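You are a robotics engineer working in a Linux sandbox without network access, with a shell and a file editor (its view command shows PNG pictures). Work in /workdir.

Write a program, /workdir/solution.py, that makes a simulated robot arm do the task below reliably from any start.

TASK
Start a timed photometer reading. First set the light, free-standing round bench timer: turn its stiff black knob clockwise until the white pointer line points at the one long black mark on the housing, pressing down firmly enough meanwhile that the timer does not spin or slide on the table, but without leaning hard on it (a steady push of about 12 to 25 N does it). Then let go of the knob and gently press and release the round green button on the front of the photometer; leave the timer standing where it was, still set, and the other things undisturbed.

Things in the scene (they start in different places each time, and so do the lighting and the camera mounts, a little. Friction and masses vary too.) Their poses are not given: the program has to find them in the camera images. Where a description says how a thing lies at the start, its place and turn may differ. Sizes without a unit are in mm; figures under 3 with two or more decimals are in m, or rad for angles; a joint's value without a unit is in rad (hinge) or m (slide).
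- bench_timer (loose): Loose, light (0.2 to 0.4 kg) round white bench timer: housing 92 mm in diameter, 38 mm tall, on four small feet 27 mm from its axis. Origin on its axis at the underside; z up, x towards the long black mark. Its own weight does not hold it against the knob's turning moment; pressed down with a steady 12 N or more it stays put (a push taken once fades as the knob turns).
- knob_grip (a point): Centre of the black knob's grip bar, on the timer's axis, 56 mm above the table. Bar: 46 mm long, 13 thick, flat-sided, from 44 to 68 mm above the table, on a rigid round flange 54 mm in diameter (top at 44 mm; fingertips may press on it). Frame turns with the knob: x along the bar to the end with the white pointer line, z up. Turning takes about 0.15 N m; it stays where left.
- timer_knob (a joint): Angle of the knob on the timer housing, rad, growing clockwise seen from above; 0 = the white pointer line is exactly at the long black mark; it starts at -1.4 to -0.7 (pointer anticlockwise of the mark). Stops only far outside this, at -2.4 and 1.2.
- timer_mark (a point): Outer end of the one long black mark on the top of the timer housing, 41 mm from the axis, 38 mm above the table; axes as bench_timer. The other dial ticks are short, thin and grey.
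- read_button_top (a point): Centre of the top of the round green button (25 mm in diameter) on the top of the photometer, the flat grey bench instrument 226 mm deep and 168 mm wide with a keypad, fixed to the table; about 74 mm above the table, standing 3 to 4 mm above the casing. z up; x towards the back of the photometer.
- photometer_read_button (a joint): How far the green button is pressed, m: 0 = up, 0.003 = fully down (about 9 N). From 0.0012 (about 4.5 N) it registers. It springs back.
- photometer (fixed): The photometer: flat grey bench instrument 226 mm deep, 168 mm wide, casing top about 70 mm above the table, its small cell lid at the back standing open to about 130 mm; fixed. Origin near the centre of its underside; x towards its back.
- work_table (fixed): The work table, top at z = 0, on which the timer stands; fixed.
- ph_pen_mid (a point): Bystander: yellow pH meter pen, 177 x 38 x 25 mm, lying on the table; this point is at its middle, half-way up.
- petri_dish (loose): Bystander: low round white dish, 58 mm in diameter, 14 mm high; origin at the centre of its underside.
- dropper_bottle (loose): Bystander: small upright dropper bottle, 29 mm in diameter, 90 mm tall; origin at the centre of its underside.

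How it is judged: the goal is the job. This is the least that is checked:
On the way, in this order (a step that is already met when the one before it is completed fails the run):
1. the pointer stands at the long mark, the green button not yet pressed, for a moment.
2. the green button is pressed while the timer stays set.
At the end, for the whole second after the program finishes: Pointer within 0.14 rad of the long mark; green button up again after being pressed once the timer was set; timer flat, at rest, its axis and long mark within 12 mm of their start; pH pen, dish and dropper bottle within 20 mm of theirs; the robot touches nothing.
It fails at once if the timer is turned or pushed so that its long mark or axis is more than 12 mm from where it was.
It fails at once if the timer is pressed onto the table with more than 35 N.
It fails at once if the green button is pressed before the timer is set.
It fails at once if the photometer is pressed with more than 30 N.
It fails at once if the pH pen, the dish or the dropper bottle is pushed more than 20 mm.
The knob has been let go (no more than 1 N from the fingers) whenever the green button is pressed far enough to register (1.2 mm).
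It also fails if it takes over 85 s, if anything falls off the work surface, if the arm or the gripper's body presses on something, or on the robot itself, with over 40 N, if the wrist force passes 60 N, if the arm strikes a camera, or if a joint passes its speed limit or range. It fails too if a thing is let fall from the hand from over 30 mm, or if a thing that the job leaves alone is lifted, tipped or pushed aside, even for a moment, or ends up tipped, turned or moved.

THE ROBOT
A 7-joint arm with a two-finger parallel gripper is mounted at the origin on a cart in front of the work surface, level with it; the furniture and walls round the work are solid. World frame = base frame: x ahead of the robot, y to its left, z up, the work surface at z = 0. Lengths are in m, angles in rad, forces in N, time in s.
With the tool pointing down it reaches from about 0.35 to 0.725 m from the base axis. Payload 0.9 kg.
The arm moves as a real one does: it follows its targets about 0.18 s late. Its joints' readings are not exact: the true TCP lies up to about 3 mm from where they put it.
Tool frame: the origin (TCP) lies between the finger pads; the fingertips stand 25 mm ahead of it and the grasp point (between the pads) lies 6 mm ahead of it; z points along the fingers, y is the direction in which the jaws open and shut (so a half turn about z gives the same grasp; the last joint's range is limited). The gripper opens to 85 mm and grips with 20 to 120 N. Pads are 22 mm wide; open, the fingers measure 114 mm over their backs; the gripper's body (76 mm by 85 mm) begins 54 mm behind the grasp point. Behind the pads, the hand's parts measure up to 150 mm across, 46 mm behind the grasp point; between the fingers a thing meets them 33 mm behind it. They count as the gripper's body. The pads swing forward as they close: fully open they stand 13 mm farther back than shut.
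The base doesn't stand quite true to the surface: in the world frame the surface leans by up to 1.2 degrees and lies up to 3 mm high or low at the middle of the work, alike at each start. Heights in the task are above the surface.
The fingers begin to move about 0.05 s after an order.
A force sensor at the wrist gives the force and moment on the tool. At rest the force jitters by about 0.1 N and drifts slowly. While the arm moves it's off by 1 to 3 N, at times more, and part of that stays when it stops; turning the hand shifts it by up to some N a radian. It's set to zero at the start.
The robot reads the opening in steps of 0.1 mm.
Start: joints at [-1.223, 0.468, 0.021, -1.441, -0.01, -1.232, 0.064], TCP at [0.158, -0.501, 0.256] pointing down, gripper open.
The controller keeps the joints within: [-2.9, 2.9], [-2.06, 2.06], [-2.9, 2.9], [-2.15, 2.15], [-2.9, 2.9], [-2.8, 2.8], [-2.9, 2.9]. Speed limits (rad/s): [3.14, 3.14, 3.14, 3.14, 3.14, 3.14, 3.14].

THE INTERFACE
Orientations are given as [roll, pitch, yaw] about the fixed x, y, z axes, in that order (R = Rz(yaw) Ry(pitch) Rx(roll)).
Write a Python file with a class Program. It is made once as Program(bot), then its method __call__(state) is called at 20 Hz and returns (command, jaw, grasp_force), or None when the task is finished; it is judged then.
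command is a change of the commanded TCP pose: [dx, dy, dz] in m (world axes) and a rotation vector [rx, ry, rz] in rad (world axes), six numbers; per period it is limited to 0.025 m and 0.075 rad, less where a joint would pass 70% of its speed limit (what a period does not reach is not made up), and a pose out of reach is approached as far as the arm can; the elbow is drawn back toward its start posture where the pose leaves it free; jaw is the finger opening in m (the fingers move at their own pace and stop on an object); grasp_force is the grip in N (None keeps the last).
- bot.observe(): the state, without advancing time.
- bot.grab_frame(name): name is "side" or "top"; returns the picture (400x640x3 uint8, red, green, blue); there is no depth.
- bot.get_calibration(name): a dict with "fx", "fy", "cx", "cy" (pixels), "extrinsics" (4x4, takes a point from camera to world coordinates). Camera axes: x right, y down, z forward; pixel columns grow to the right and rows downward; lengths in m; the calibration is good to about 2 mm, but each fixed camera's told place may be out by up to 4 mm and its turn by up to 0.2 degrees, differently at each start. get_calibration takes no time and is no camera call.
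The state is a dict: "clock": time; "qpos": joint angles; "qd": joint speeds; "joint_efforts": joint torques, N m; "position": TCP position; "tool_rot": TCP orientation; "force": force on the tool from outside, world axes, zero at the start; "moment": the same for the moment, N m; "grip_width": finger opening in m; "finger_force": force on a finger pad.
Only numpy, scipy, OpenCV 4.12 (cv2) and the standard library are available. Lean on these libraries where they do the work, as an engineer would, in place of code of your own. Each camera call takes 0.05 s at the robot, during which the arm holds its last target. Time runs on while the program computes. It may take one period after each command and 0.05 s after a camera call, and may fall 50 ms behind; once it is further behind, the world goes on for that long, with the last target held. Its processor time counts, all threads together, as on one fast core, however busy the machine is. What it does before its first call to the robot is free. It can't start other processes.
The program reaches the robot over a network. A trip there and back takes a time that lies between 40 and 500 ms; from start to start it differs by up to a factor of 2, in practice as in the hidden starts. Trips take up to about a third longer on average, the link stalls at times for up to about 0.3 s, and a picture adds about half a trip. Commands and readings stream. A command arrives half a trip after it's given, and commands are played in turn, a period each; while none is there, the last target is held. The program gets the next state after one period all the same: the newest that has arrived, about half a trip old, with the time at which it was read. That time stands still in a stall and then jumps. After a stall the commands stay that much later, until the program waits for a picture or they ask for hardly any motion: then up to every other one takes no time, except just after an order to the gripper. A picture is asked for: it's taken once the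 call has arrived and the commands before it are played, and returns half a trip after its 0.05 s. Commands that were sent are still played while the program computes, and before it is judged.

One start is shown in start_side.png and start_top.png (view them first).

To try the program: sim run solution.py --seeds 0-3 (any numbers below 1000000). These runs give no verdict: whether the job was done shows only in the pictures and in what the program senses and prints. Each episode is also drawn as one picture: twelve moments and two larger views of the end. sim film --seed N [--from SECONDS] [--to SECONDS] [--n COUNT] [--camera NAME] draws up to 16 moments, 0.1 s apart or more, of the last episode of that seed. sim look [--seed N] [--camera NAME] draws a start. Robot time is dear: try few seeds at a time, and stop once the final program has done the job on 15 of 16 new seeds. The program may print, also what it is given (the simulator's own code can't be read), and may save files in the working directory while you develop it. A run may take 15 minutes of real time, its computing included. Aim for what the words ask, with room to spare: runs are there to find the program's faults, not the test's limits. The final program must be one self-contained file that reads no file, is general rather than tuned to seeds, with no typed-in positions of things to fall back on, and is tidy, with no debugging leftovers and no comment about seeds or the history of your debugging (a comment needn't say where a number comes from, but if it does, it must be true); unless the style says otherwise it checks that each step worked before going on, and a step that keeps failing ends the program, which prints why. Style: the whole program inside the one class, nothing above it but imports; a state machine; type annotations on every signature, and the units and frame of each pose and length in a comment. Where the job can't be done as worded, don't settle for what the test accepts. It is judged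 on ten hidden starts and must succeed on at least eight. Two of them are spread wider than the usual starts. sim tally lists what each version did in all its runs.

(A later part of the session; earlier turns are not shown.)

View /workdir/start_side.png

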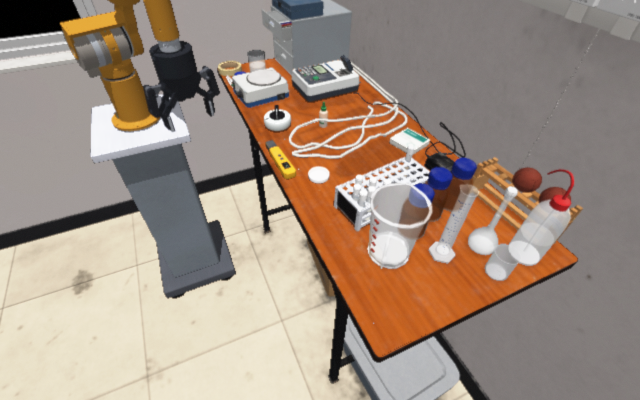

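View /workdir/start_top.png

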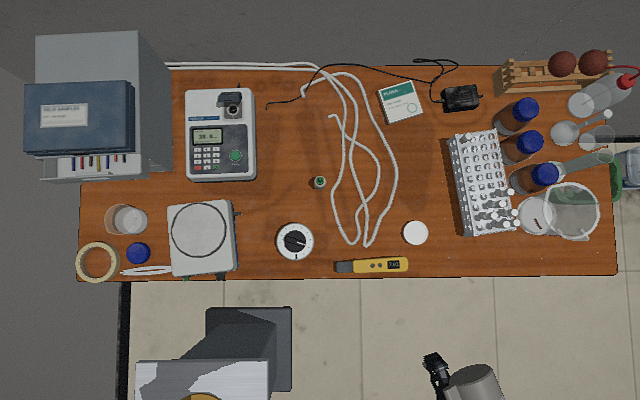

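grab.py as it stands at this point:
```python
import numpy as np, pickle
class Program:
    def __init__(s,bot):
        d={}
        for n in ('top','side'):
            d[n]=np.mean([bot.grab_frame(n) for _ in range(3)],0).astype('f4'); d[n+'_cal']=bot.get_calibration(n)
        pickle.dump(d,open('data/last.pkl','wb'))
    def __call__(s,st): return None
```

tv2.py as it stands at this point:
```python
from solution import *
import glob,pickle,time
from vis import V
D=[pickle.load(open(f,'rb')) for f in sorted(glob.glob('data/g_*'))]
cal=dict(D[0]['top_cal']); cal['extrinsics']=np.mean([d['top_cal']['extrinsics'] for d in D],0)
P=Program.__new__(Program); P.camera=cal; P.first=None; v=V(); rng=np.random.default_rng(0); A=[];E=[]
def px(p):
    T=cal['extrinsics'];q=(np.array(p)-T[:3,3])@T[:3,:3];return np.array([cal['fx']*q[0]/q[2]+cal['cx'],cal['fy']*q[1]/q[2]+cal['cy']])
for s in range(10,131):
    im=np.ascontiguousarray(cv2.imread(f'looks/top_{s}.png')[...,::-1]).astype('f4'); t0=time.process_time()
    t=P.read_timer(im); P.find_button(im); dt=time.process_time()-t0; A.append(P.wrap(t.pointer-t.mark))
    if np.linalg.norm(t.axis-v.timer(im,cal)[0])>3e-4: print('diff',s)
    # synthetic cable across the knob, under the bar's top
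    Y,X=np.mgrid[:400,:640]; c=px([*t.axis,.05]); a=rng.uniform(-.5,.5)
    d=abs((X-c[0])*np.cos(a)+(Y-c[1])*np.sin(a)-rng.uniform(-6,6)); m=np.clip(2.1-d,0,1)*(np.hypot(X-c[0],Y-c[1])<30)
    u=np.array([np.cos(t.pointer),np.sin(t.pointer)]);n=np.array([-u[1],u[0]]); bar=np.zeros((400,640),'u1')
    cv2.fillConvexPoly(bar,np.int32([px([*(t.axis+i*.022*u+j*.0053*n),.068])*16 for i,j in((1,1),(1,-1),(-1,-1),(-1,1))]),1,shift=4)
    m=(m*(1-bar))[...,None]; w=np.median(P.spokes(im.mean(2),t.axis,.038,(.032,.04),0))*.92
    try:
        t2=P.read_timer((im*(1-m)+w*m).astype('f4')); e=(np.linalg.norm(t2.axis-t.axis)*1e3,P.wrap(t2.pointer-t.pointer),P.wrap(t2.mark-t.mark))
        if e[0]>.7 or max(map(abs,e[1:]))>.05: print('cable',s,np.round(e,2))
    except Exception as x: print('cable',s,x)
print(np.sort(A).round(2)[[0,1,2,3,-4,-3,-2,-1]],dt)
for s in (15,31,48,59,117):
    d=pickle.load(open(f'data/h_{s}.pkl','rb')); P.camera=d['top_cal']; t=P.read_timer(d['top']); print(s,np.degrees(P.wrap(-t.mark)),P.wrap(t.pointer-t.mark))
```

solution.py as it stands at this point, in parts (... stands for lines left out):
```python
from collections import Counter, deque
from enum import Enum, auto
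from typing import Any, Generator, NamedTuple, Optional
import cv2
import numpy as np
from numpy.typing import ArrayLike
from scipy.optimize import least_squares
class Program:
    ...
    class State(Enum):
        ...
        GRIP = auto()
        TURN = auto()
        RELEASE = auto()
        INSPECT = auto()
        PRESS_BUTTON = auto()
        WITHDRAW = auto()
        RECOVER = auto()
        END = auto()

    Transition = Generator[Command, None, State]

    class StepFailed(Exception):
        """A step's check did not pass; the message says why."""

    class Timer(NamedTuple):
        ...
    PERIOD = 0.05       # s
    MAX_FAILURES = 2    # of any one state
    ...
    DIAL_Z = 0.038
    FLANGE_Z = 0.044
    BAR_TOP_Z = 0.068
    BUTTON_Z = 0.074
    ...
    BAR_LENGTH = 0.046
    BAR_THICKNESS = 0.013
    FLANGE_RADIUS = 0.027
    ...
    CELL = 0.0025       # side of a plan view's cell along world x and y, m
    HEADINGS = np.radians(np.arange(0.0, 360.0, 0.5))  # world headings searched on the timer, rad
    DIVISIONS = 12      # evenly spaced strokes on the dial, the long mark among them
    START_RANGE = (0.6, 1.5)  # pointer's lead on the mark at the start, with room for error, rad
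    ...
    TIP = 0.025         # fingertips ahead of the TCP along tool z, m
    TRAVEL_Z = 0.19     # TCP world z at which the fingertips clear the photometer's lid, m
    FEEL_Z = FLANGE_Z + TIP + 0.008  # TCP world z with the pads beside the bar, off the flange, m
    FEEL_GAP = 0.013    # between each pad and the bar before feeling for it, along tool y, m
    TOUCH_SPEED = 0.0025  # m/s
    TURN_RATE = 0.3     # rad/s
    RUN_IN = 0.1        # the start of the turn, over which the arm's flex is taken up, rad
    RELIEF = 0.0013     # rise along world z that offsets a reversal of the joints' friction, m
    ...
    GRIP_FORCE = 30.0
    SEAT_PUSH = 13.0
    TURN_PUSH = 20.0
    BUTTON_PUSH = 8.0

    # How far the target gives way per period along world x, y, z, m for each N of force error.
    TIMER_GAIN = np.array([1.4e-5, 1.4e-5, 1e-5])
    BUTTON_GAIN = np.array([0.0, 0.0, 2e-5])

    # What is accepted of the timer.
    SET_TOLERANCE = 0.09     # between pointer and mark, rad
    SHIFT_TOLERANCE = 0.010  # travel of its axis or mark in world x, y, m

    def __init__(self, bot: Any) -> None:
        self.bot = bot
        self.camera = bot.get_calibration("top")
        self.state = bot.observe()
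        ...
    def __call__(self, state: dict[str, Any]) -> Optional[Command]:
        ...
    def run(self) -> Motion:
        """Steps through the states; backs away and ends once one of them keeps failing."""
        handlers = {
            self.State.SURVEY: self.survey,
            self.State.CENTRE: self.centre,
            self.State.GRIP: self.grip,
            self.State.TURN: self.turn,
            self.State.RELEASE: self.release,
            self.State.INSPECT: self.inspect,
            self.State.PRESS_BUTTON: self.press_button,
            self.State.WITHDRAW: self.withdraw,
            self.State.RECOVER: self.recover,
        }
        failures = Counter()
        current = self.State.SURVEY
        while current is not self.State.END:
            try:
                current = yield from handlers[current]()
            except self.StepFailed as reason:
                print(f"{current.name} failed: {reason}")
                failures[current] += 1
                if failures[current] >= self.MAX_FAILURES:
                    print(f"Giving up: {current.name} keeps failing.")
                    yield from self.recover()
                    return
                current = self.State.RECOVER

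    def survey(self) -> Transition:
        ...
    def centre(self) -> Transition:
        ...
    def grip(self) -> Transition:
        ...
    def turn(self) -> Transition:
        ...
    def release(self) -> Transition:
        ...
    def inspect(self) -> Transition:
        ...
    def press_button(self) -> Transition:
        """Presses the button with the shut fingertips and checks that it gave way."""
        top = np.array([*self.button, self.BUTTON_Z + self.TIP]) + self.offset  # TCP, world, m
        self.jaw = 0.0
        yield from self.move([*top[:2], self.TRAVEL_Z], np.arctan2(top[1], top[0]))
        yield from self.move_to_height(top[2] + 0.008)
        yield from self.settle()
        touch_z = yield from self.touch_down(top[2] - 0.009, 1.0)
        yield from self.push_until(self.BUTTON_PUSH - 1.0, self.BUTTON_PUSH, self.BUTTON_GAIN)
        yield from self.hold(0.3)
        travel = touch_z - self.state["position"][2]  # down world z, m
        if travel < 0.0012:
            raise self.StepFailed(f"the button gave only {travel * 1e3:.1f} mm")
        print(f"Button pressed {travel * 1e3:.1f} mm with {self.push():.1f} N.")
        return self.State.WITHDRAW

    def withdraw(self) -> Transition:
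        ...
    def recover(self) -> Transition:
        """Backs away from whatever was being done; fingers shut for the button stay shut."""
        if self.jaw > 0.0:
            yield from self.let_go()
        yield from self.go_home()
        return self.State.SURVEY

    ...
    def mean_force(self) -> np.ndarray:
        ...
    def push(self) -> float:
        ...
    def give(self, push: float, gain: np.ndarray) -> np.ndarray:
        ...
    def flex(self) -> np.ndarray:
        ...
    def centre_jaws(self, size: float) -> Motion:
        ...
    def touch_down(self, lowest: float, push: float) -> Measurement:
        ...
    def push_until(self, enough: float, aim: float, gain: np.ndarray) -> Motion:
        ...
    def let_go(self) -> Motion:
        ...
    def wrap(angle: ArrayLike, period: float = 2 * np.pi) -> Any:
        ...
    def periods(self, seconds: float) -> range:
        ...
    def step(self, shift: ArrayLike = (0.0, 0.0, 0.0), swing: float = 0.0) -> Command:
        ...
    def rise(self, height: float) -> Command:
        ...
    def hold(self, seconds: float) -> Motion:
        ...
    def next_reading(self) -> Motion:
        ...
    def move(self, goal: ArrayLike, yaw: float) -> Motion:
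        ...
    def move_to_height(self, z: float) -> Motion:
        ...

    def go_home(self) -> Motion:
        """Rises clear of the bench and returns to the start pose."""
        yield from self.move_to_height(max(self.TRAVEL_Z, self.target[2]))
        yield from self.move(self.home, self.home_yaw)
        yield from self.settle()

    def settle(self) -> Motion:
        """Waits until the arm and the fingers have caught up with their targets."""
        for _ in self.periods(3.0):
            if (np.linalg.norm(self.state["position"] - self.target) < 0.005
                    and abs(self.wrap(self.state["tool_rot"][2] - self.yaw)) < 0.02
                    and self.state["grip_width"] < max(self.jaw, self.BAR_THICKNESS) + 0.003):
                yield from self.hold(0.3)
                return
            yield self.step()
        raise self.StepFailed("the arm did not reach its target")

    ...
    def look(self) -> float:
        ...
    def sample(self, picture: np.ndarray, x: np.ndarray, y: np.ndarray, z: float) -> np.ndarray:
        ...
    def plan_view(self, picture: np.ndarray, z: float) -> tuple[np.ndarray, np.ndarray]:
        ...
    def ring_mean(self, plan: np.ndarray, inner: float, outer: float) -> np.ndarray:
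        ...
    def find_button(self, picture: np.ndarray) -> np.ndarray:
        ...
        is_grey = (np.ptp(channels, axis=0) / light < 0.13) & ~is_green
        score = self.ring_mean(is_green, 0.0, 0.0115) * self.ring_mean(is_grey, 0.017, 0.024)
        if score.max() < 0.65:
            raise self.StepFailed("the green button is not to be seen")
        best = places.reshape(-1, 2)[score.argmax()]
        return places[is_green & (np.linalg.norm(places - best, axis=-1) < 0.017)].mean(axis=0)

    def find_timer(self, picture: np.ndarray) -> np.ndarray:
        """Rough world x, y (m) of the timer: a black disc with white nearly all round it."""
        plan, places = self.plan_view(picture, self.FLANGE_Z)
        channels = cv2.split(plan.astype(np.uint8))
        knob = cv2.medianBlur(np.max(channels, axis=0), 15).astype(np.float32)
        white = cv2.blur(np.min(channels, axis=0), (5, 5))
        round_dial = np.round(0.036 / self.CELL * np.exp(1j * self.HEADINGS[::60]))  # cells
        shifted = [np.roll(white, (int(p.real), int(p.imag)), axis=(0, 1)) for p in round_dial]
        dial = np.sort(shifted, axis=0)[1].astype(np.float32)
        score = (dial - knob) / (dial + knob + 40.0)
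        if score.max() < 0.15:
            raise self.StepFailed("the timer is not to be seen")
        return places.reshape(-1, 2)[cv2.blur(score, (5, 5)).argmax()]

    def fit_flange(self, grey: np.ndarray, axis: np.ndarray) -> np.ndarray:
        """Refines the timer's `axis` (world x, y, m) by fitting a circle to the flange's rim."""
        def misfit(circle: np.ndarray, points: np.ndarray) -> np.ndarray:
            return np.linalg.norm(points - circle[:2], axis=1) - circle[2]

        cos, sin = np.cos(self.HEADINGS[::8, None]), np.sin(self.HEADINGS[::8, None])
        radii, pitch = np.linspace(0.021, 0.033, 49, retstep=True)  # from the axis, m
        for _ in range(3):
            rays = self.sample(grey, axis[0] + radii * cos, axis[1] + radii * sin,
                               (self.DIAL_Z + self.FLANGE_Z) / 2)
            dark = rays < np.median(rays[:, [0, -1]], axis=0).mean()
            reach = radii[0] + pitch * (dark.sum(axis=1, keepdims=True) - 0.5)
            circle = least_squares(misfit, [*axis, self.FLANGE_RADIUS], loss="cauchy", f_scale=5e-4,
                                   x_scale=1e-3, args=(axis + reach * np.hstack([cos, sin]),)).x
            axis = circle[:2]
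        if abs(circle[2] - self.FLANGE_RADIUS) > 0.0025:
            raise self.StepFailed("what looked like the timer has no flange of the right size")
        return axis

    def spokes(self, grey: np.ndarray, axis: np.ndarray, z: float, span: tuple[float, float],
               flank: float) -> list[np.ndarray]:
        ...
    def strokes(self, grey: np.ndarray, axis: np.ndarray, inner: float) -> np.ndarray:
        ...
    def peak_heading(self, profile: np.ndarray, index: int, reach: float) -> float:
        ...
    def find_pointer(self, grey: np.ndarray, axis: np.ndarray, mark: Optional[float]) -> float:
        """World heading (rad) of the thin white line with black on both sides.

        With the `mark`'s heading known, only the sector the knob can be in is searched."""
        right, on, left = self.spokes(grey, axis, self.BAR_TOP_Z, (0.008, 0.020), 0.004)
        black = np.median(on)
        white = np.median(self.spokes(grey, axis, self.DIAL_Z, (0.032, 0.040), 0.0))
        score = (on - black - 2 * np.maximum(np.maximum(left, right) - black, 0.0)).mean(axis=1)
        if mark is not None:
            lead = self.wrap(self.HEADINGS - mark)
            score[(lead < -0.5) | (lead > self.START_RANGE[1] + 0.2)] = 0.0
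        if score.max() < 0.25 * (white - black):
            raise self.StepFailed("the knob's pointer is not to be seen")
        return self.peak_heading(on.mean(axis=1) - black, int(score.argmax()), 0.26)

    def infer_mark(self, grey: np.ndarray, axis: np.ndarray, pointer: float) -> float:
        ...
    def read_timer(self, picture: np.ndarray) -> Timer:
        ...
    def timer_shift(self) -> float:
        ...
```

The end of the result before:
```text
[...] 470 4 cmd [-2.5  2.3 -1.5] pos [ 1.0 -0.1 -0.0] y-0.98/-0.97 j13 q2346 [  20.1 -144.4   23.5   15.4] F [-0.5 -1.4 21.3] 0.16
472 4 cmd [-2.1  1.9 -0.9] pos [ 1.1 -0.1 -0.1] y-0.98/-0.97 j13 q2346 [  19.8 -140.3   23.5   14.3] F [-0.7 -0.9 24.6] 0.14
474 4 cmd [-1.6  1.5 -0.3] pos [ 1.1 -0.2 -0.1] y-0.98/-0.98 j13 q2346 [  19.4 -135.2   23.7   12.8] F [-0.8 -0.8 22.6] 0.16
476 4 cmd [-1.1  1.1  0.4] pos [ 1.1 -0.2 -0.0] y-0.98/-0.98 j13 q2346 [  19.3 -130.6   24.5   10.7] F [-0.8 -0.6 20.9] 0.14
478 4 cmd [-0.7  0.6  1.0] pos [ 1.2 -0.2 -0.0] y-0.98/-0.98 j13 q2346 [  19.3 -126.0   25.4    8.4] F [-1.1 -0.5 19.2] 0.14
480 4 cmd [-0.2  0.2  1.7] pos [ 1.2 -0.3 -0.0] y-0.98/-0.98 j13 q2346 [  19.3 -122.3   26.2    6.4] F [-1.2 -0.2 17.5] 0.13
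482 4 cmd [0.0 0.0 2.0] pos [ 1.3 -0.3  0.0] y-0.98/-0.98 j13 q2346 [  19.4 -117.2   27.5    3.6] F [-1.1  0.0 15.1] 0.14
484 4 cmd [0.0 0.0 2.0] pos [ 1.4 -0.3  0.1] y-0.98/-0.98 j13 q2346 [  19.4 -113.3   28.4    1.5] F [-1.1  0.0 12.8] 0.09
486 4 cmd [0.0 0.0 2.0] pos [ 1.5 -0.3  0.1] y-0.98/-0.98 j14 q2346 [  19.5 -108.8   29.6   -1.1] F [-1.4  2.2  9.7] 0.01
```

```bash
cd /workdir; python3 - <<'E'
s=open('solution.py').read()
def rep(a,b):
    global s
    assert s.count(a)==1,a
    s=s.replace(a,b)
rep('        END = auto()','        GIVE_UP = auto()\n        END = auto()')
rep('''self.recover,
''','''self.recover,
            self.State.GIVE_UP: self.give_up,
''')
rep('''                if failures[current] >= self.MAX_FAILURES:
                    print(f"Giving up: {current.name} keeps failing.")
                    yield from self.recover()
                    return
                current = self.State.RECOVER
''','''                if current is self.State.GIVE_UP:
                    current = self.State.END
                elif failures[current] >= self.MAX_FAILURES:
                    print(f"Giving up: {current.name} keeps failing.")
                    current = self.State.GIVE_UP
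                else:
                    current = self.State.RECOVER
''')
rep('''        """Backs away from whatever was being done; fingers shut for the button stay shut."""
        if self.jaw > 0.0:
            yield from self.let_go()
        yield from self.go_home()
        return self.State.SURVEY
''','''        """Backs away for a fresh look."""
        yield from self.back_away()
        return self.State.SURVEY

    def give_up(self) -> Transition:
        """Backs away and ends the program."""
        yield from self.back_away()
        return self.State.END
''')
rep('''    def settle(''','''    def back_away(self) -> Motion:
        """Lets go and returns to the start pose; fingers shut for the button stay shut."""
        if self.jaw > 0.0:
            yield from self.let_go()
        yield from self.go_home()

    def settle(''')
open('solution.py','w').write(s)
E
cat > tp.py <<'E'
from solution import *
import glob,pickle
P=Program.__new__(Program); P.first=None
def fit(g,axis,r0,r1,z,sign,local):
    cos,sin=np.cos(P.HEADINGS[::4,None]),np.sin(P.HEADINGS[::4,None]); radii,pitch=np.linspace(r0,r1,49,retstep=True)
    for _ in range(3):
        rays=sign*P.sample(g,axis[0]+radii*cos,axis[1]+radii*sin,z)
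        th=(rays[:,[0,-1]].mean(1,keepdims=True) if local else np.median(rays[:,[0,-1]],axis=0).mean())
        reach=radii[0]+pitch*((rays<th).sum(1,keepdims=True)-.5); pts=axis+reach*np.hstack([cos,sin])
        axis=least_squares(lambda q:np.linalg.norm(pts-q[:2],axis=1)-q[2],[*axis,np.median(reach)],loss='cauchy',f_scale=5e-4,x_scale=1e-3).x[:2]
    return axis
R=[]
for f in sorted(glob.glob('data/i_*')):
    p,P.camera,y,p0=pickle.load(open(f,'rb')); g=cv2.cvtColor(p,cv2.COLOR_RGB2GRAY); c=P.fit_flange(g,P.find_timer(p)); row=[]
    for cc in (c,fit(g,c,.022,.032,.041,1,1)):
        pt=P.find_pointer(g,cc,None); row.append(pt)
        for span,gm in (((.010,.022),1),((.008,.021),2.2),((.014,.022),1)):
            on=P.spokes((g/255)**gm,cc,.068,span,0)[1]; pr=np.maximum(on-np.median(on),0).mean(1); row.append(P.peak_heading(pr,int(abs(P.wrap(P.HEADINGS-pt)).argmin()),.2))
    R.append(P.wrap(np.array(row)-y,np.pi)); print(f,'%.2f'%P.wrap(pt),R[-1].round(3),((cc-c)*1e3).round(2))
print(np.sqrt(np.mean(np.square(R),0)).round(3))
E
python3 tp.py
for k in 0.2 -0.2; do cat solution.py tail.txt | sed 's#data/i_#data/x_#' > inj.py; cat >> inj.py <<E
    def turn(s):
        if not hasattr(s,'inj'): s.inj=1; s.timer=s.timer._replace(mark=s.timer.mark+$k)
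        return (yield from super().turn())
E
sim run inj.py --seeds 5 | grep -v -e drawn -e printed; done
cat solution.py tail.txt | sed 's#data/i_#data/x_#' > inj.py; cat >> inj.py <<E
    def press_button(s):
        if not hasattr(s,'inj'): s.inj=1; s.button=s.button+[.032,0]
        return (yield from super().press_button())
E
sim run inj.py --seeds 6 | grep -v -e drawn -e printed
```

```text
data/i_40671.pkl 0.11 [0.042 0.041 0.048 0.042 0.041 0.041 0.047 0.042] [-0.    0.01]
data/i_42685.pkl -2.96 [-0.095 -0.081 -0.099 -0.072 -0.085 -0.072 -0.089 -0.063] [-0.06  0.13]
data/i_45612.pkl -2.42 [-0.045 -0.04  -0.041 -0.037 -0.046 -0.041 -0.042 -0.038] [-0.01 -0.03]
data/i_48962.pkl 0.80 [0.002 0.004 0.001 0.004 0.041 0.039 0.04  0.036] [ 0.12 -0.69]
data/i_54497.pkl -1.44 [-0.015 -0.019 -0.009 -0.015 -0.013 -0.018 -0.006 -0.013] [-0.02 -0.06]
data/i_56557.pkl -2.51 [-0.012 -0.022 -0.023 -0.025 -0.012 -0.022 -0.023 -0.025] [0.02 0.01]
data/i_57185.pkl -1.50 [ 0.014  0.006  0.015 -0.001  0.016  0.008  0.018  0.001] [-0.05 -0.06]
data/i_58311.pkl 0.93 [ 0.001 -0.001  0.001 -0.002  0.    -0.001  0.001 -0.002] [-0.03 -0.03]
[0.041 0.037 0.043 0.034 0.041 0.037 0.042 0.034]
seed 5: ran (75.9 s)
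  peaks (forces smoothed over 0.04 s; joint_speed as a share of its limit): {'wrist_N': 24.55, 'joint_speed': 0.35}
    INSPECT failed: the pointer is +0.23 rad from the mark
    Timer set: pointer -0.009 rad from the mark, timer moved 1.8 mm.
    Button pressed 2.4 mm with 7.2 N.
    data/log_54497.npy axis [ 0.545 -0.247] turn 1.40 off [ 2.  -0.2 -0.9] slide [0.3 1.6] swivel 0.011 ptr-yaw -0.023
    Fz feel 4.8 grip 19.8 turning 14.4..23.0 turn/rel max 25.4 button 7.3 q7 2.27
1 run
seed 5: ran (76.31 s)
  peaks (forces smoothed over 0.04 s; joint_speed as a share of its limit): {'wrist_N': 26.01, 'joint_speed': 0.35}
    INSPECT failed: the pointer is -0.21 rad from the mark
    Timer set: pointer -0.005 rad from the mark, timer moved 1.1 mm.
    Button pressed 2.4 mm with 7.2 N.
    data/log_54497.npy axis [ 0.545 -0.247] turn 1.40 off [ 2.1 -0.1 -0.9] slide [1.1 0.2] swivel -0.001 ptr-yaw 0.012
    Fz feel 4.0 grip 21.6 turning 14.4..24.1 turn/rel max 25.9 button 7.3 q7 2.03
1 run
seed 6: ran (61.41 s)
  peaks (forces smoothed over 0.04 s; joint_speed as a share of its limit): {'wrist_N': 27.73, 'joint_speed': 0.35}
    Timer set: pointer -0.032 rad from the mark, timer moved 0.2 mm.
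    PRESS_BUTTON failed: the fingertips met nothing
    Button pressed 2.4 mm with 7.4 N.
    data/log_56326.npy axis [ 0.563 -0.301] turn 0.71 off [0.3 0.4 0.1] slide [-0.1 -0. ] swivel -0.003 ptr-yaw -0.057
    Fz feel 5.4 grip 25.2 turning 16.4..22.2 turn/rel max 24.5 button 7.4 q7 1.47
1 run
```

```bash
cd /workdir; python3 - <<'E'
s=open('solution.py').read()
def rep(a,b):
    global s
    assert s.count(a)==1,a
    s=s.replace(a,b)
rep('''        return self.peak_heading(on.mean(axis=1) - black, int(score.argmax()), 0.26)''','''        _, tip, _ = self.spokes(grey, axis, self.BAR_TOP_Z, (0.013, 0.022), 0.0)
        brightness = np.maximum(tip - black, 0.0).mean(axis=1)
        return self.peak_heading(brightness, int(score.argmax()), 0.2)''')
rep('top[2] - 0.009','top[2] - 0.012')
rep('SET_TOLERANCE = 0.09 ','SET_TOLERANCE = 0.10 ')
open('solution.py','w').write(s)
E
python3 tv2.py; sed -n 1,420p solution.py
```

```text
[0.69 0.69 0.7  0.7  1.38 1.38 1.38 1.44] 0.04259394400000005
15 50.392292890217284 0.9881337404189958
31 144.21599950509707 0.9761541773061229
48 79.3710783425391 0.9383503491865834
59 87.74951486717019 1.2997183106690553
117 29.52200233922313 1.0408548024876536
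from collections import Counter, deque
from enum import Enum, auto
from typing import Any, Generator, NamedTuple, Optional

import cv2
import numpy as np
from numpy.typing import ArrayLike
from scipy.optimize import least_squares


class Program:
    """Sets the bench timer, then presses the photometer's green button.

    A state machine: each state is a generator that yields one command per period and returns
    the next state, or raises StepFailed, which leads to RECOVER.

    Lengths are in m, angles in rad, forces in N, times in s. Positions are in the world frame;
    headings and yaws are about world z, anticlockwise from world x. The tool always points down.
    """

    Command = tuple[list[float], float, float]
    Motion = Generator[Command, None, None]
    Measurement = Generator[Command, None, float]

    class State(Enum):
        SURVEY = auto()
        CENTRE = auto()
        GRIP = auto()
        TURN = auto()
        RELEASE = auto()
        INSPECT = auto()
        PRESS_BUTTON = auto()
        WITHDRAW = auto()
        RECOVER = auto()
        GIVE_UP = auto()
        END = auto()

    Transition = Generator[Command, None, State]

    class StepFailed(Exception):
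        """A step's check did not pass; the message says why."""

    class Timer(NamedTuple):
        axis: np.ndarray  # world x, y, m
        pointer: float    # world heading of the white line, rad
        mark: float       # world heading of the long mark, rad

    PERIOD = 0.05       # s
    MAX_FAILURES = 2    # of any one state

    # Heights above the table, m.
    DIAL_Z = 0.038
    FLANGE_Z = 0.044
    BAR_TOP_Z = 0.068
    BUTTON_Z = 0.074

    # Sizes in the knob's frame, m.
    BAR_LENGTH = 0.046
    BAR_THICKNESS = 0.013
    FLANGE_RADIUS = 0.027

    # Vision.
    CELL = 0.0025       # side of a plan view's cell along world x and y, m
    HEADINGS = np.radians(np.arange(0.0, 360.0, 0.5))  # world headings searched on the timer, rad
    DIVISIONS = 12      # evenly spaced strokes on the dial, the long mark among them
    START_RANGE = (0.6, 1.5)  # pointer's lead on the mark at the start, with room for error, rad

    # Motion.
    TIP = 0.025         # fingertips ahead of the TCP along tool z, m
    TRAVEL_Z = 0.19     # TCP world z at which the fingertips clear the photometer's lid, m
    FEEL_Z = FLANGE_Z + TIP + 0.008  # TCP world z with the pads beside the bar, off the flange, m
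    FEEL_GAP = 0.013    # between each pad and the bar before feeling for it, along tool y, m
    TOUCH_SPEED = 0.0025  # m/s
    TURN_RATE = 0.3     # rad/s
    RUN_IN = 0.1        # the start of the turn, over which the arm's flex is taken up, rad
    RELIEF = 0.0013     # rise along world z that offsets a reversal of the joints' friction, m

    # Forces, N.
    GRIP_FORCE = 30.0
    SEAT_PUSH = 13.0
    TURN_PUSH = 20.0
    BUTTON_PUSH = 8.0

    # How far the target gives way per period along world x, y, z, m for each N of force error.
    TIMER_GAIN = np.array([1.4e-5, 1.4e-5, 1e-5])
    BUTTON_GAIN = np.array([0.0, 0.0, 2e-5])

    # What is accepted of the timer.
    SET_TOLERANCE = 0.10     # between pointer and mark, rad
    SHIFT_TOLERANCE = 0.010  # travel of its axis or mark in world x, y, m

    def __init__(self, bot: Any) -> None:
        self.bot = bot
        self.camera = bot.get_calibration("top")
        self.state = bot.observe()
        self.fresh = True  # whether self.state is newer than the one before
        self.forces = deque([self.state["force"]], maxlen=5)  # newest wrist forces, world, N

        self.home = np.array(self.state["position"])  # TCP out of the camera's way, world, m
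        self.home_yaw = float(self.state["tool_rot"][2])  # world, rad
        self.target = self.home.copy()                # commanded TCP, world, m
        self.yaw = self.home_yaw                      # commanded yaw, world, rad, not wrapped
        self.jaw = self.BAR_LENGTH + 2 * self.FEEL_GAP  # commanded opening along tool y, m

        self.first: Optional[Program.Timer] = None  # the timer as first seen
        self.timer: Optional[Program.Timer] = None  # the timer as last seen
        self.button = np.zeros(2)  # world x, y, m
        self.offset = np.zeros(3)  # where the knob was felt less where it was seen, world, m
        self.tare = np.zeros(3)    # wrist force with nothing touched, world, N
        self.tare_slope = np.zeros(3)  # its change with the yaw over the knob, world, N/rad
        self.unloaded: Optional[np.ndarray] = None  # target that frees the pinned timer, world, m
        self.machine = self.run()

    def __call__(self, state: dict[str, Any]) -> Optional[Command]:
        self.fresh = state["clock"] > self.state["clock"]
        self.state = state
        if self.fresh:
            self.forces.append(state["force"])
        return next(self.machine, None)

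    # ---------------------------------------------------------------- states

    def run(self) -> Motion:
        """Steps through the states; backs away and ends once one of them keeps failing."""
        handlers = {
            self.State.SURVEY: self.survey,
            self.State.CENTRE: self.centre,
            self.State.GRIP: self.grip,
            self.State.TURN: self.turn,
            self.State.RELEASE: self.release,
            self.State.INSPECT: self.inspect,
            self.State.PRESS_BUTTON: self.press_button,
            self.State.WITHDRAW: self.withdraw,
            self.State.RECOVER: self.recover,
            self.State.GIVE_UP: self.give_up,
        }
        failures = Counter()
        current = self.State.SURVEY
        while current is not self.State.END:
            try:
                current = yield from handlers[current]()
            except self.StepFailed as reason:
                print(f"{current.name} failed: {reason}")
                failures[current] += 1
                if current is self.State.GIVE_UP:
                    current = self.State.END
                elif failures[current] >= self.MAX_FAILURES:
                    print(f"Giving up: {current.name} keeps failing.")
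                    current = self.State.GIVE_UP
                else:
                    current = self.State.RECOVER

    def survey(self) -> Transition:
        """Finds the timer and the button and picks the job up where it stands."""
        yield from self.hold(0.1)
        if abs(self.look()) > self.SET_TOLERANCE:
            return self.State.CENTRE
        return self.State.PRESS_BUTTON

    def centre(self) -> Transition:
        """Brings the tool onto the knob's axis by feeling for the bar's ends, then its sides."""
        axis = self.timer.axis
        # Of the two yaws that fit the bar, the one that keeps the wrist nearer mid-range.
        middle = np.arctan2(axis[1], axis[0]) + np.pi / 4
        grip_yaw = middle + self.wrap(self.timer.pointer - middle, np.pi)

        self.jaw = self.BAR_LENGTH + 2 * self.FEEL_GAP
        yield from self.move([*(axis + self.offset[:2]), self.TRAVEL_Z], grip_yaw - np.pi / 2)
        yield from self.move_to_height(self.FEEL_Z)
        yield from self.centre_jaws(self.BAR_LENGTH)
        crosswise_tare = self.tare
        yield from self.move(self.target, grip_yaw)
        yield from self.centre_jaws(self.BAR_THICKNESS)
        self.tare_slope = (self.tare - crosswise_tare) / (np.pi / 2)
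        self.offset[:2] = self.target[:2] - axis
        return self.State.GRIP

    def grip(self) -> Transition:
        """Pins the timer by its flange first, so that shutting on the bar can't swivel it."""
        self.jaw = self.BAR_THICKNESS + 0.005
        touch_z = yield from self.touch_down(self.FLANGE_Z + self.TIP - 0.012, 2.0)
        self.offset[2] = touch_z - self.TIP - self.FLANGE_Z
        self.unloaded = self.target + (0.0, 0.0, 0.002)
        yield from self.push_until(self.SEAT_PUSH, self.TURN_PUSH, self.TIMER_GAIN)
        for _ in self.periods(1.0):
            self.jaw = max(self.jaw - 0.001, self.BAR_THICKNESS / 2)
            yield self.step()
        width = self.state["grip_width"]
        if abs(width - self.BAR_THICKNESS) > 0.003 or self.state["finger_force"] < 10.0:
            raise self.StepFailed(f"the bar is not gripped (opening {width * 1e3:.1f} mm)")
        yield from self.push_until(self.TURN_PUSH - 3.0, self.TURN_PUSH, self.TIMER_GAIN)
        return self.State.TURN

    def turn(self) -> Transition:
        """Turns the pointer to the mark under a steady push.

        The elbow swings aside while the hand turns and comes back afterwards, which reverses the
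        joints' friction faster than the force loop can follow. So a clockwise turn, which would
        lose push, starts by leaning in, and the hand rises a little where the friction would add
        to the push: after a clockwise turn, or before an anticlockwise one.
        """
        angle = self.wrap(self.timer.mark - self.timer.pointer)
        goal = self.yaw + angle
        lean = self.state["position"] - self.flex() - self.target  # world, m
        if angle > 0:
            lean = np.zeros(3)
            yield self.rise(self.RELIEF)
        count = int(np.ceil(abs(angle) / (self.TURN_RATE * self.PERIOD)))
        run_in = len(self.periods(self.RUN_IN / self.TURN_RATE))
        for index in range(count):
            if not 7.0 < self.mean_force()[2] - self.tare[2] < 31.0:
                raise self.StepFailed(f"the push on the timer went to {self.push():.0f} N")
            self.tare = self.tare + self.tare_slope * angle / count
            shift = lean / run_in if index < run_in else self.give(self.TURN_PUSH, self.TIMER_GAIN)
            yield self.step(shift, angle / count)
        if angle < 0:
            yield self.rise(self.RELIEF)
        for _ in self.periods(2.0):
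            if abs(self.wrap(self.state["tool_rot"][2] - goal)) < 0.015:
                return self.State.RELEASE
            yield self.step()
        raise self.StepFailed("the hand did not complete the turn")

    def release(self) -> Transition:
        """Lets go of the knob."""
        yield from self.let_go()
        if self.state["grip_width"] < self.BAR_THICKNESS + 0.005:
            raise self.StepFailed("the fingers did not open")
        return self.State.INSPECT

    def inspect(self) -> Transition:
        """Clears the camera's view and checks that the timer is set and stands where it stood."""
        yield from self.go_home()
        error = self.look()
        if abs(error) > self.SET_TOLERANCE:
            raise self.StepFailed(f"the pointer is {error:+.2f} rad from the mark")
        print(f"Timer set: pointer {error:+.3f} rad from the mark, "
              f"timer moved {self.timer_shift() * 1e3:.1f} mm.")
        return self.State.PRESS_BUTTON

    def press_button(self) -> Transition:
        """Presses the button with the shut fingertips and checks that it gave way."""
        top = np.array([*self.button, self.BUTTON_Z + self.TIP]) + self.offset  # TCP, world, m
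        self.jaw = 0.0
        yield from self.move([*top[:2], self.TRAVEL_Z], np.arctan2(top[1], top[0]))
        yield from self.move_to_height(top[2] + 0.008)
        yield from self.settle()
        touch_z = yield from self.touch_down(top[2] - 0.012, 1.0)
        yield from self.push_until(self.BUTTON_PUSH - 1.0, self.BUTTON_PUSH, self.BUTTON_GAIN)
        yield from self.hold(0.3)
        travel = touch_z - self.state["position"][2]  # down world z, m
        if travel < 0.0012:
            raise self.StepFailed(f"the button gave only {travel * 1e3:.1f} mm")
        print(f"Button pressed {travel * 1e3:.1f} mm with {self.push():.1f} N.")
        return self.State.WITHDRAW

    def withdraw(self) -> Transition:
        """Lifts off the button."""
        yield from self.move_to_height(self.TRAVEL_Z)
        yield from self.settle()
        if self.state["finger_force"] > 1.0:
            raise self.StepFailed("the fingers still touch something")
        return self.State.END

    def recover(self) -> Transition:
        """Backs away for a fresh look."""
        yield from self.back_away()
        return self.State.SURVEY

    def give_up(self) -> Transition:
        """Backs away and ends the program."""
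        yield from self.back_away()
        return self.State.END

    # ---------------------------------------------------------------- touch

    def mean_force(self) -> np.ndarray:
        """The wrist force over the last few readings, world axes, N."""
        return np.mean(self.forces, axis=0)

    def push(self) -> float:
        """How hard the tool presses down, N."""
        return float(self.state["force"][2] - self.tare[2])

    def give(self, push: float, gain: np.ndarray) -> np.ndarray:
        """The shift (world, m) toward a straight downward `push` (N); none on a stale reading."""
        return gain * (self.state["force"] - self.tare - (0.0, 0.0, push)) * self.fresh

    def flex(self) -> np.ndarray:
        """The TCP less its target (world, m) in a clockwise turn under a straight TURN_PUSH.

        Fitted to this arm's readings at reaches of 0.46 to 0.65 m."""
        reach = np.hypot(*self.target[:2])
        outward = np.array([*self.target[:2], 0.0]) / reach
        up = np.array([0.0, 0.0, 1.0])
        return 0.0051 * outward + 0.0011 * np.cross(outward, up) + (0.0139 * reach - 0.0029) * up

    def centre_jaws(self, size: float) -> Motion:
        """Shuts slowly until a pad meets the bar, `size` m across along tool y, and centres on it."""
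        self.jaw = size + 2 * self.FEEL_GAP
        yield from self.settle()
        self.tare = self.mean_force()
        if self.state["finger_force"] > 0.1:
            raise self.StepFailed("the open fingers touch something")
        while self.state["finger_force"] <= 0.1:
            if self.jaw < size - 0.010:
                raise self.StepFailed("the fingers did not meet the knob's bar")
            if self.fresh:
                self.jaw -= 0.0005
            yield self.step()
        gap = max(self.state["grip_width"] - size, 0.0) / 2  # bar off centre along tool y, m
        for _ in range(self.forces.maxlen):
            yield from self.next_reading()
        across = np.array([-np.sin(self.yaw), np.cos(self.yaw), 0.0])  # the jaws' line, world
        side = np.sign((self.mean_force() - self.tare) @ across)
        self.jaw = size + 2 * self.FEEL_GAP
        yield from self.move(self.target + side * gap * across, self.yaw)
        for _ in self.periods(1.0):
            if self.state["finger_force"] <= 0.1:
                return
            yield self.step()
        raise self.StepFailed("the fingers did not come off the knob's bar")

    def touch_down(self, lowest: float, push: float) -> Measurement:
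        """Creeps down until the fingertips bear `push` N and returns the height at which they did.

        That height and `lowest`, the end of the search, are the TCP's world z, m."""
        yield from self.hold(0.3)
        self.tare = self.mean_force()
        while self.push() < push or self.state["finger_force"] < 0.3:
            if self.target[2] < lowest:
                raise self.StepFailed("the fingertips met nothing")
            if self.push() > 8.0:
                raise self.StepFailed("the hand met something before the fingertips did")
            yield self.rise(-self.TOUCH_SPEED * self.PERIOD * self.fresh)
        touch_z = float(self.state["position"][2])
        yield from self.hold(0.5)
        return touch_z

    def push_until(self, enough: float, aim: float, gain: np.ndarray) -> Motion:
        """Builds the downward push toward `aim` N until it reaches `enough` N."""
        for _ in self.periods(6.0):
            if self.push() >= enough:
                return
            yield self.step(self.give(aim, gain))
        raise self.StepFailed(f"the push reached only {self.push():.1f} N of {enough:.0f} N")

    def let_go(self) -> Motion:
        """Eases the push off, so that the fingertips don't drag the flange, then opens."""
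        if self.unloaded is not None:
            for periods_left in reversed(self.periods(0.8)):
                yield self.step((self.unloaded - self.target) / (periods_left + 1))
            self.unloaded = None
        self.jaw = max(self.jaw, self.BAR_THICKNESS + 0.012)
        for _ in self.periods(1.5):
            if self.state["grip_width"] > self.jaw - 0.002:
                break
            yield self.step()

    # ---------------------------------------------------------------- motion

    @staticmethod
    def wrap(angle: ArrayLike, period: float = 2 * np.pi) -> Any:
        """The equivalent of `angle` that is nearest zero, rad."""
        return (angle + period / 2) % period - period / 2

    def periods(self, seconds: float) -> range:
        """Counts the control periods in `seconds`."""
        return range(round(seconds / self.PERIOD))

    def step(self, shift: ArrayLike = (0.0, 0.0, 0.0), swing: float = 0.0) -> Command:
        """The command that moves the target by `shift` (world, m) and `swing` (yaw, rad)."""
        self.target = self.target + shift
        self.yaw += swing
        return [*shift, 0.0, 0.0, swing], self.jaw, self.GRIP_FORCE

    def rise(self, height: float) -> Command:
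        """The command that moves the target by `height` m along world z."""
        return self.step((0.0, 0.0, height))

    def hold(self, seconds: float) -> Motion:
        """Keeps the target."""
        for _ in self.periods(seconds):
            yield self.step()

    def next_reading(self) -> Motion:
        """Keeps the target until a new state arrives."""
        yield self.step()
        while not self.fresh:
            yield self.step()

    def move(self, goal: ArrayLike, yaw: float) -> Motion:
        """Moves the target smoothly along a line to `goal` (TCP, world, m) and `yaw` (rad)."""
        shift, swing = np.asarray(goal) - self.target, yaw - self.yaw
        seconds = max(0.3, 3.3 * np.sqrt(np.linalg.norm(shift)), abs(swing) / 0.85)
        progress = (1 - np.cos(np.linspace(0.0, np.pi, len(self.periods(seconds)) + 1))) / 2
        for share in np.diff(progress):
            yield self.step(share * shift, share * swing)

    def move_to_height(self, z: float) -> Motion:
        """Moves straight up or down to TCP world `z`, m."""
        yield from self.move([*self.target[:2], z], self.yaw)

    def go_home(self) -> Motion:
        """Rises clear of the bench and returns to the start pose."""
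        yield from self.move_to_height(max(self.TRAVEL_Z, self.target[2]))
        yield from self.move(self.home, self.home_yaw)
        yield from self.settle()

    def back_away(self) -> Motion:
        """Lets go and returns to the start pose; fingers shut for the button stay shut."""
        if self.jaw > 0.0:
            yield from self.let_go()
        yield from self.go_home()

    def settle(self) -> Motion:
        """Waits until the arm and the fingers have caught up with their targets."""
        for _ in self.periods(3.0):
            if (np.linalg.norm(self.state["position"] - self.target) < 0.005
                    and abs(self.wrap(self.state["tool_rot"][2] - self.yaw)) < 0.02
```

```bash
cd /workdir; sim run solution.py --seeds 2000-2007 | grep -v -e printed | sed 's/(forces smoothed.*limit)//'
```

```text
seed 2000: ran (42.69 s)
  peaks : {'wrist_N': 23.78, 'joint_speed': 0.34}
    Timer set: pointer -0.016 rad from the mark, timer moved 0.7 mm.
    Button pressed 2.4 mm with 7.1 N.
seed 2001: ran (44.95 s)
  peaks : {'wrist_N': 25.19, 'joint_speed': 0.34}
    Timer set: pointer -0.011 rad from the mark, timer moved 0.9 mm.
    Button pressed 2.4 mm with 7.3 N.
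seed 2002: ran (41.48 s)
  peaks : {'wrist_N': 23.99, 'joint_speed': 0.34}
    Timer set: pointer +0.002 rad from the mark, timer moved 0.4 mm.
    Button pressed 2.4 mm with 7.2 N.
seed 2003: ran (43.56 s)
  peaks : {'wrist_N': 23.89, 'joint_speed': 0.34}
    Timer set: pointer +0.030 rad from the mark, timer moved 0.3 mm.
    Button pressed 2.5 mm with 7.1 N.
seed 2004: ran (43.98 s)
  peaks : {'wrist_N': 27.09, 'joint_speed': 0.33}
    Timer set: pointer +0.067 rad from the mark, timer moved 1.1 mm.
    Button pressed 2.4 mm with 7.1 N.
seed 2005: ran (43.84 s)
  peaks : {'wrist_N': 24.58, 'joint_speed': 0.4}
    Timer set: pointer +0.050 rad from the mark, timer moved 1.8 mm.
    Button pressed 2.4 mm with 7.4 N.
seed 2006: ran (4.17 s)
  peaks : {'wrist_N': 0.09, 'joint_speed': 0.0}
    SURVEY failed: what looked like the timer has no flange of the right size
    SURVEY failed: what looked like the timer has no flange of the right size
    Giving up: SURVEY keeps failing.
seed 2007: ran (43.63 s)
  peaks : {'wrist_N': 24.23, 'joint_speed': 0.42}
    Timer set: pointer +0.026 rad from the mark, timer moved 0.2 mm.
    Button pressed 2.4 mm with 7.3 N.
seed 2000 drawn, picture: /workdir/pics/film_47_2000.png
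seed 2001 drawn, picture: /workdir/pics/film_47_2001.png
seed 2002 drawn, picture: /workdir/pics/film_47_2002.png
seed 2003 drawn, picture: /workdir/pics/film_47_2003.png
seed 2004 drawn, picture: /workdir/pics/film_47_2004.png
seed 2005 drawn, picture: /workdir/pics/film_47_2005.png
seed 2006 drawn, picture: /workdir/pics/film_47_2006.png
seed 2007 drawn, picture: /workdir/pics/film_47_2007.png
8 run
```

```bash
cd /workdir; sim run grab.py --seeds 2006 | head -1; mv data/last.pkl data/h_2006.pkl; python3 - <<'E'
from solution import *
import pickle
d=pickle.load(open('data/h_2006.pkl','rb')); P=Program.__new__(Program); P.camera=d['top_cal']; print(P.find_timer(d['top']))
cv2.imwrite('z.png',cv2.resize(d['top'][...,::-1],None,fx=2.5,fy=2.5,interpolation=cv2.INTER_CUBIC).clip(0,255).astype('u1'))
E
```

View /workdir/z.png

```text
seed 2006: ran (2.58 s)
[0.2775 0.16  ]
```

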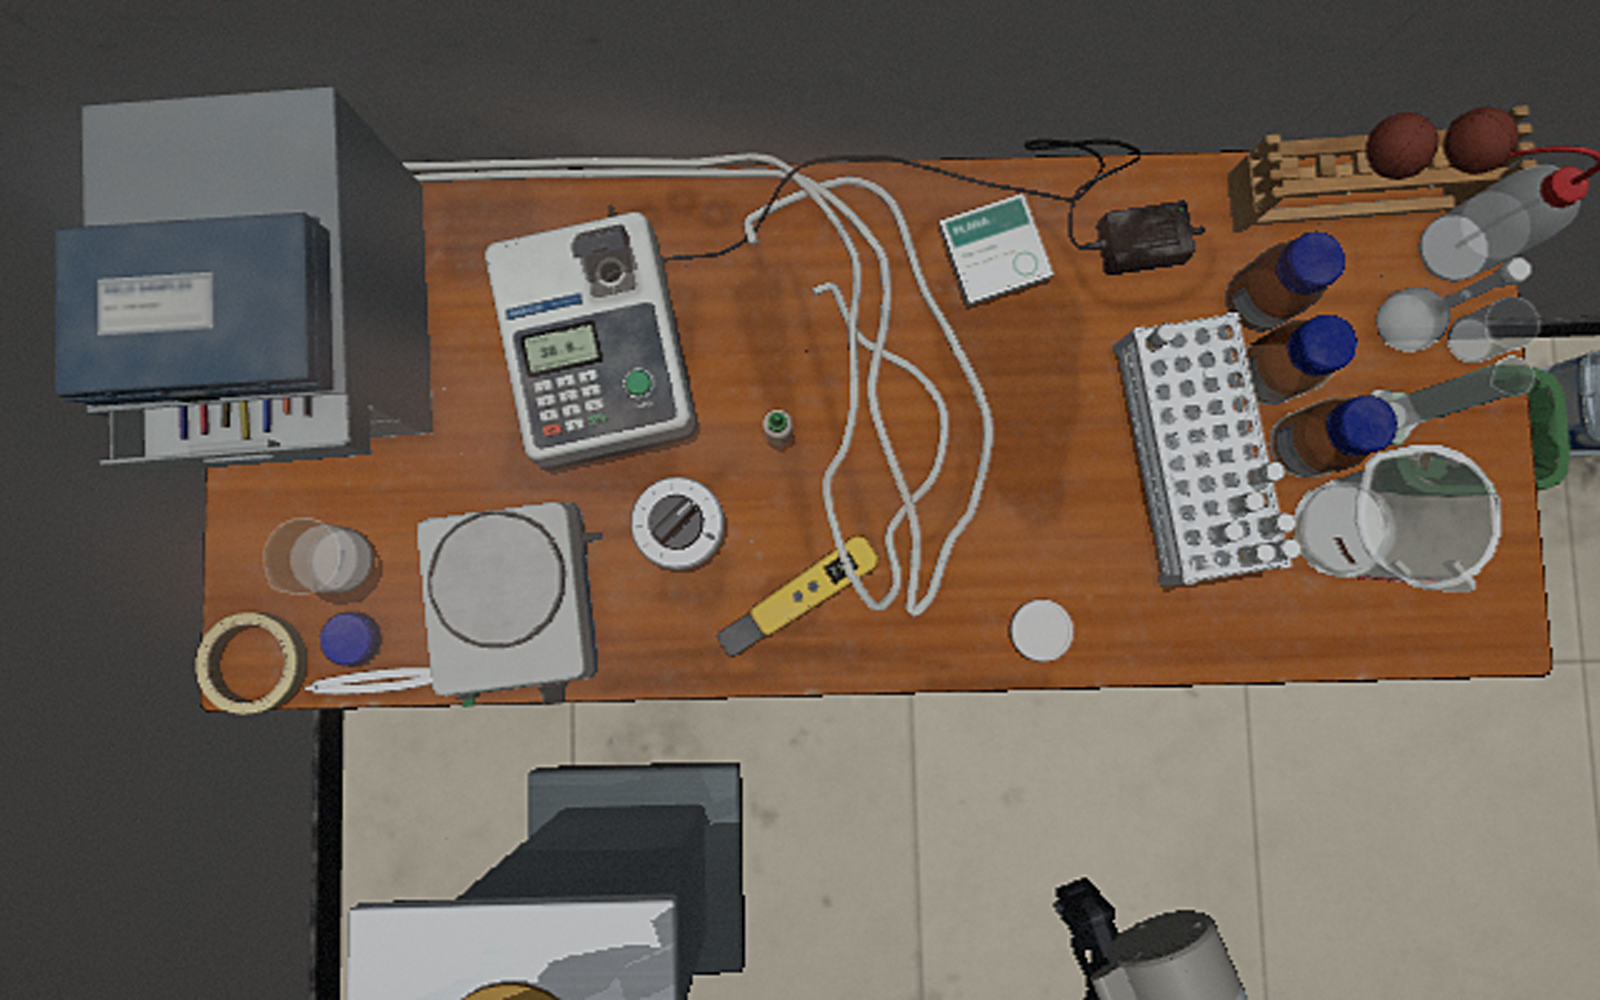

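```bash
cd /workdir; python3 - <<'E'
s=open('solution.py').read()
i=s.index('    def find_timer');j=s.index('    def fit_flange')
s=s[:i]+'''    def find_timer(self, picture: np.ndarray) -> np.ndarray:
        """Rough world x, y (m) of the timer: a dark disc of the flange's size in a white ring."""
        plan, places = self.plan_view(picture, self.FLANGE_Z)
        n = round(0.055 / self.CELL)
        radius = np.hypot(*np.mgrid[-n:n + 1, -n:n + 1]) * self.CELL  # from the axis, m
        dial = ((radius > self.FLANGE_RADIUS) & (radius < self.DIAL_RADIUS)).astype(np.float32)
        whiteness = np.min(cv2.split(plan), axis=0)
        score = cv2.matchTemplate(whiteness, dial, cv2.TM_CCOEFF_NORMED)
        _, best, _, (column, row) = cv2.minMaxLoc(score)
        if best < 0.55:
            raise self.StepFailed("the timer is not to be seen")
        return places[row + n, column + n]

'''+s[j:]
s=s.replace("    FLANGE_RADIUS = 0.027\n","    FLANGE_RADIUS = 0.027\n    DIAL_RADIUS = 0.045\n")
open('solution.py','w').write(s)
E
python3 tv2.py
cat > tv3.py <<'E'
from solution import *
import glob,pickle
D=[pickle.load(open(f,'rb')) for f in sorted(glob.glob('data/[gh]_*'))]
cal=dict(D[0]['top_cal']); cal['extrinsics']=np.mean([d['top_cal']['extrinsics'] for d in D],0)
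S=[(d['top'].astype('f4'),d['top_cal']) for d in D]+[(np.ascontiguousarray(cv2.imread(f'looks/top_{s}.png')[...,::-1]).astype('f4'),cal) for s in range(10,131)]
P=Program.__new__(Program); P.first=None; M=[]; mm=cv2.minMaxLoc
def spy(sc):
    r=mm(sc); s=sc.copy(); cv2.circle(s,r[3],20,0,-1); M.append((r[1],s.max())); return r
cv2.minMaxLoc=spy
F={'dark':lambda i:i*.5,'bright':lambda i:i*1.5,'haze':lambda i:i*.7+55,'warm':lambda i:i*[1.15,1,.8],'cool':lambda i:i*[.85,1,1.15],'green':lambda i:i*[.93,1.05,.93]}
Q=[]
for k,(im,P.camera) in enumerate(S):
    t=P.read_timer(im); b=P.find_button(im); g=cv2.cvtColor(im,cv2.COLOR_RGB2GRAY)
    r,on,l=P.spokes(g,t.axis,.068,(.008,.02),.004); bl=np.median(on); w=np.median(P.spokes(g,t.axis,.038,(.032,.04),0))
    Q.append(((on-bl-2*np.maximum(np.maximum(l,r)-bl,0)).mean(1).max()/(w-bl),P.strokes(g,t.axis,.032).max()))
    for n,f in F.items():
        j=f(im).clip(0,255).astype('f4')
        try:
            u=P.read_timer(j); e=[np.linalg.norm(u.axis-t.axis)*1e3,np.linalg.norm(P.find_button(j)-b)*1e3,P.wrap(u.pointer-t.pointer),P.wrap(u.mark-t.mark)]
            if e[0]>1 or e[1]>2 or max(map(abs,e[2:]))>.05: print(k,n,np.round(e,2))
        except Exception as x: print(k,n,x)
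M=np.array(M);Q=np.array(Q);print(len(S),'timer min',M[:,0].min(),'runner-up max',M[:,1].max(),'ptr',np.sort(Q[:,0])[:4],'mark',np.sort(Q[:,1])[:16].round(2))
E
python3 tv3.py | tail -40
```

```text
[0.69 0.7  0.7  0.7  1.38 1.38 1.38 1.44] 0.031870868000000385
15 50.392292890217284 0.9881337404189958
31 144.21599950509707 0.9761541773061229
48 79.3710783425391 0.9383503491865834
59 87.74951486717019 1.2997183106690553
117 29.52200233922313 1.0408548024876536
32 cool the green button is not to be seen
36 cool the green button is not to be seen
37 cool the green button is not to be seen
65 cool the green button is not to be seen
75 cool the green button is not to be seen
80 cool the green button is not to be seen
82 cool the green button is not to be seen
93 cool the green button is not to be seen
99 cool the green button is not to be seen
134 cool the green button is not to be seen
135 timer min 0.7888381481170654 runner-up max 0.600860595703125 ptr [0.5433149  0.56723547 0.59745884 0.6022909 ] mark [0.12 0.13 0.17 0.18 0.19 0.2  0.2  0.23 0.26 0.3  0.51 0.52 0.52 0.52
 0.55 0.55]
```

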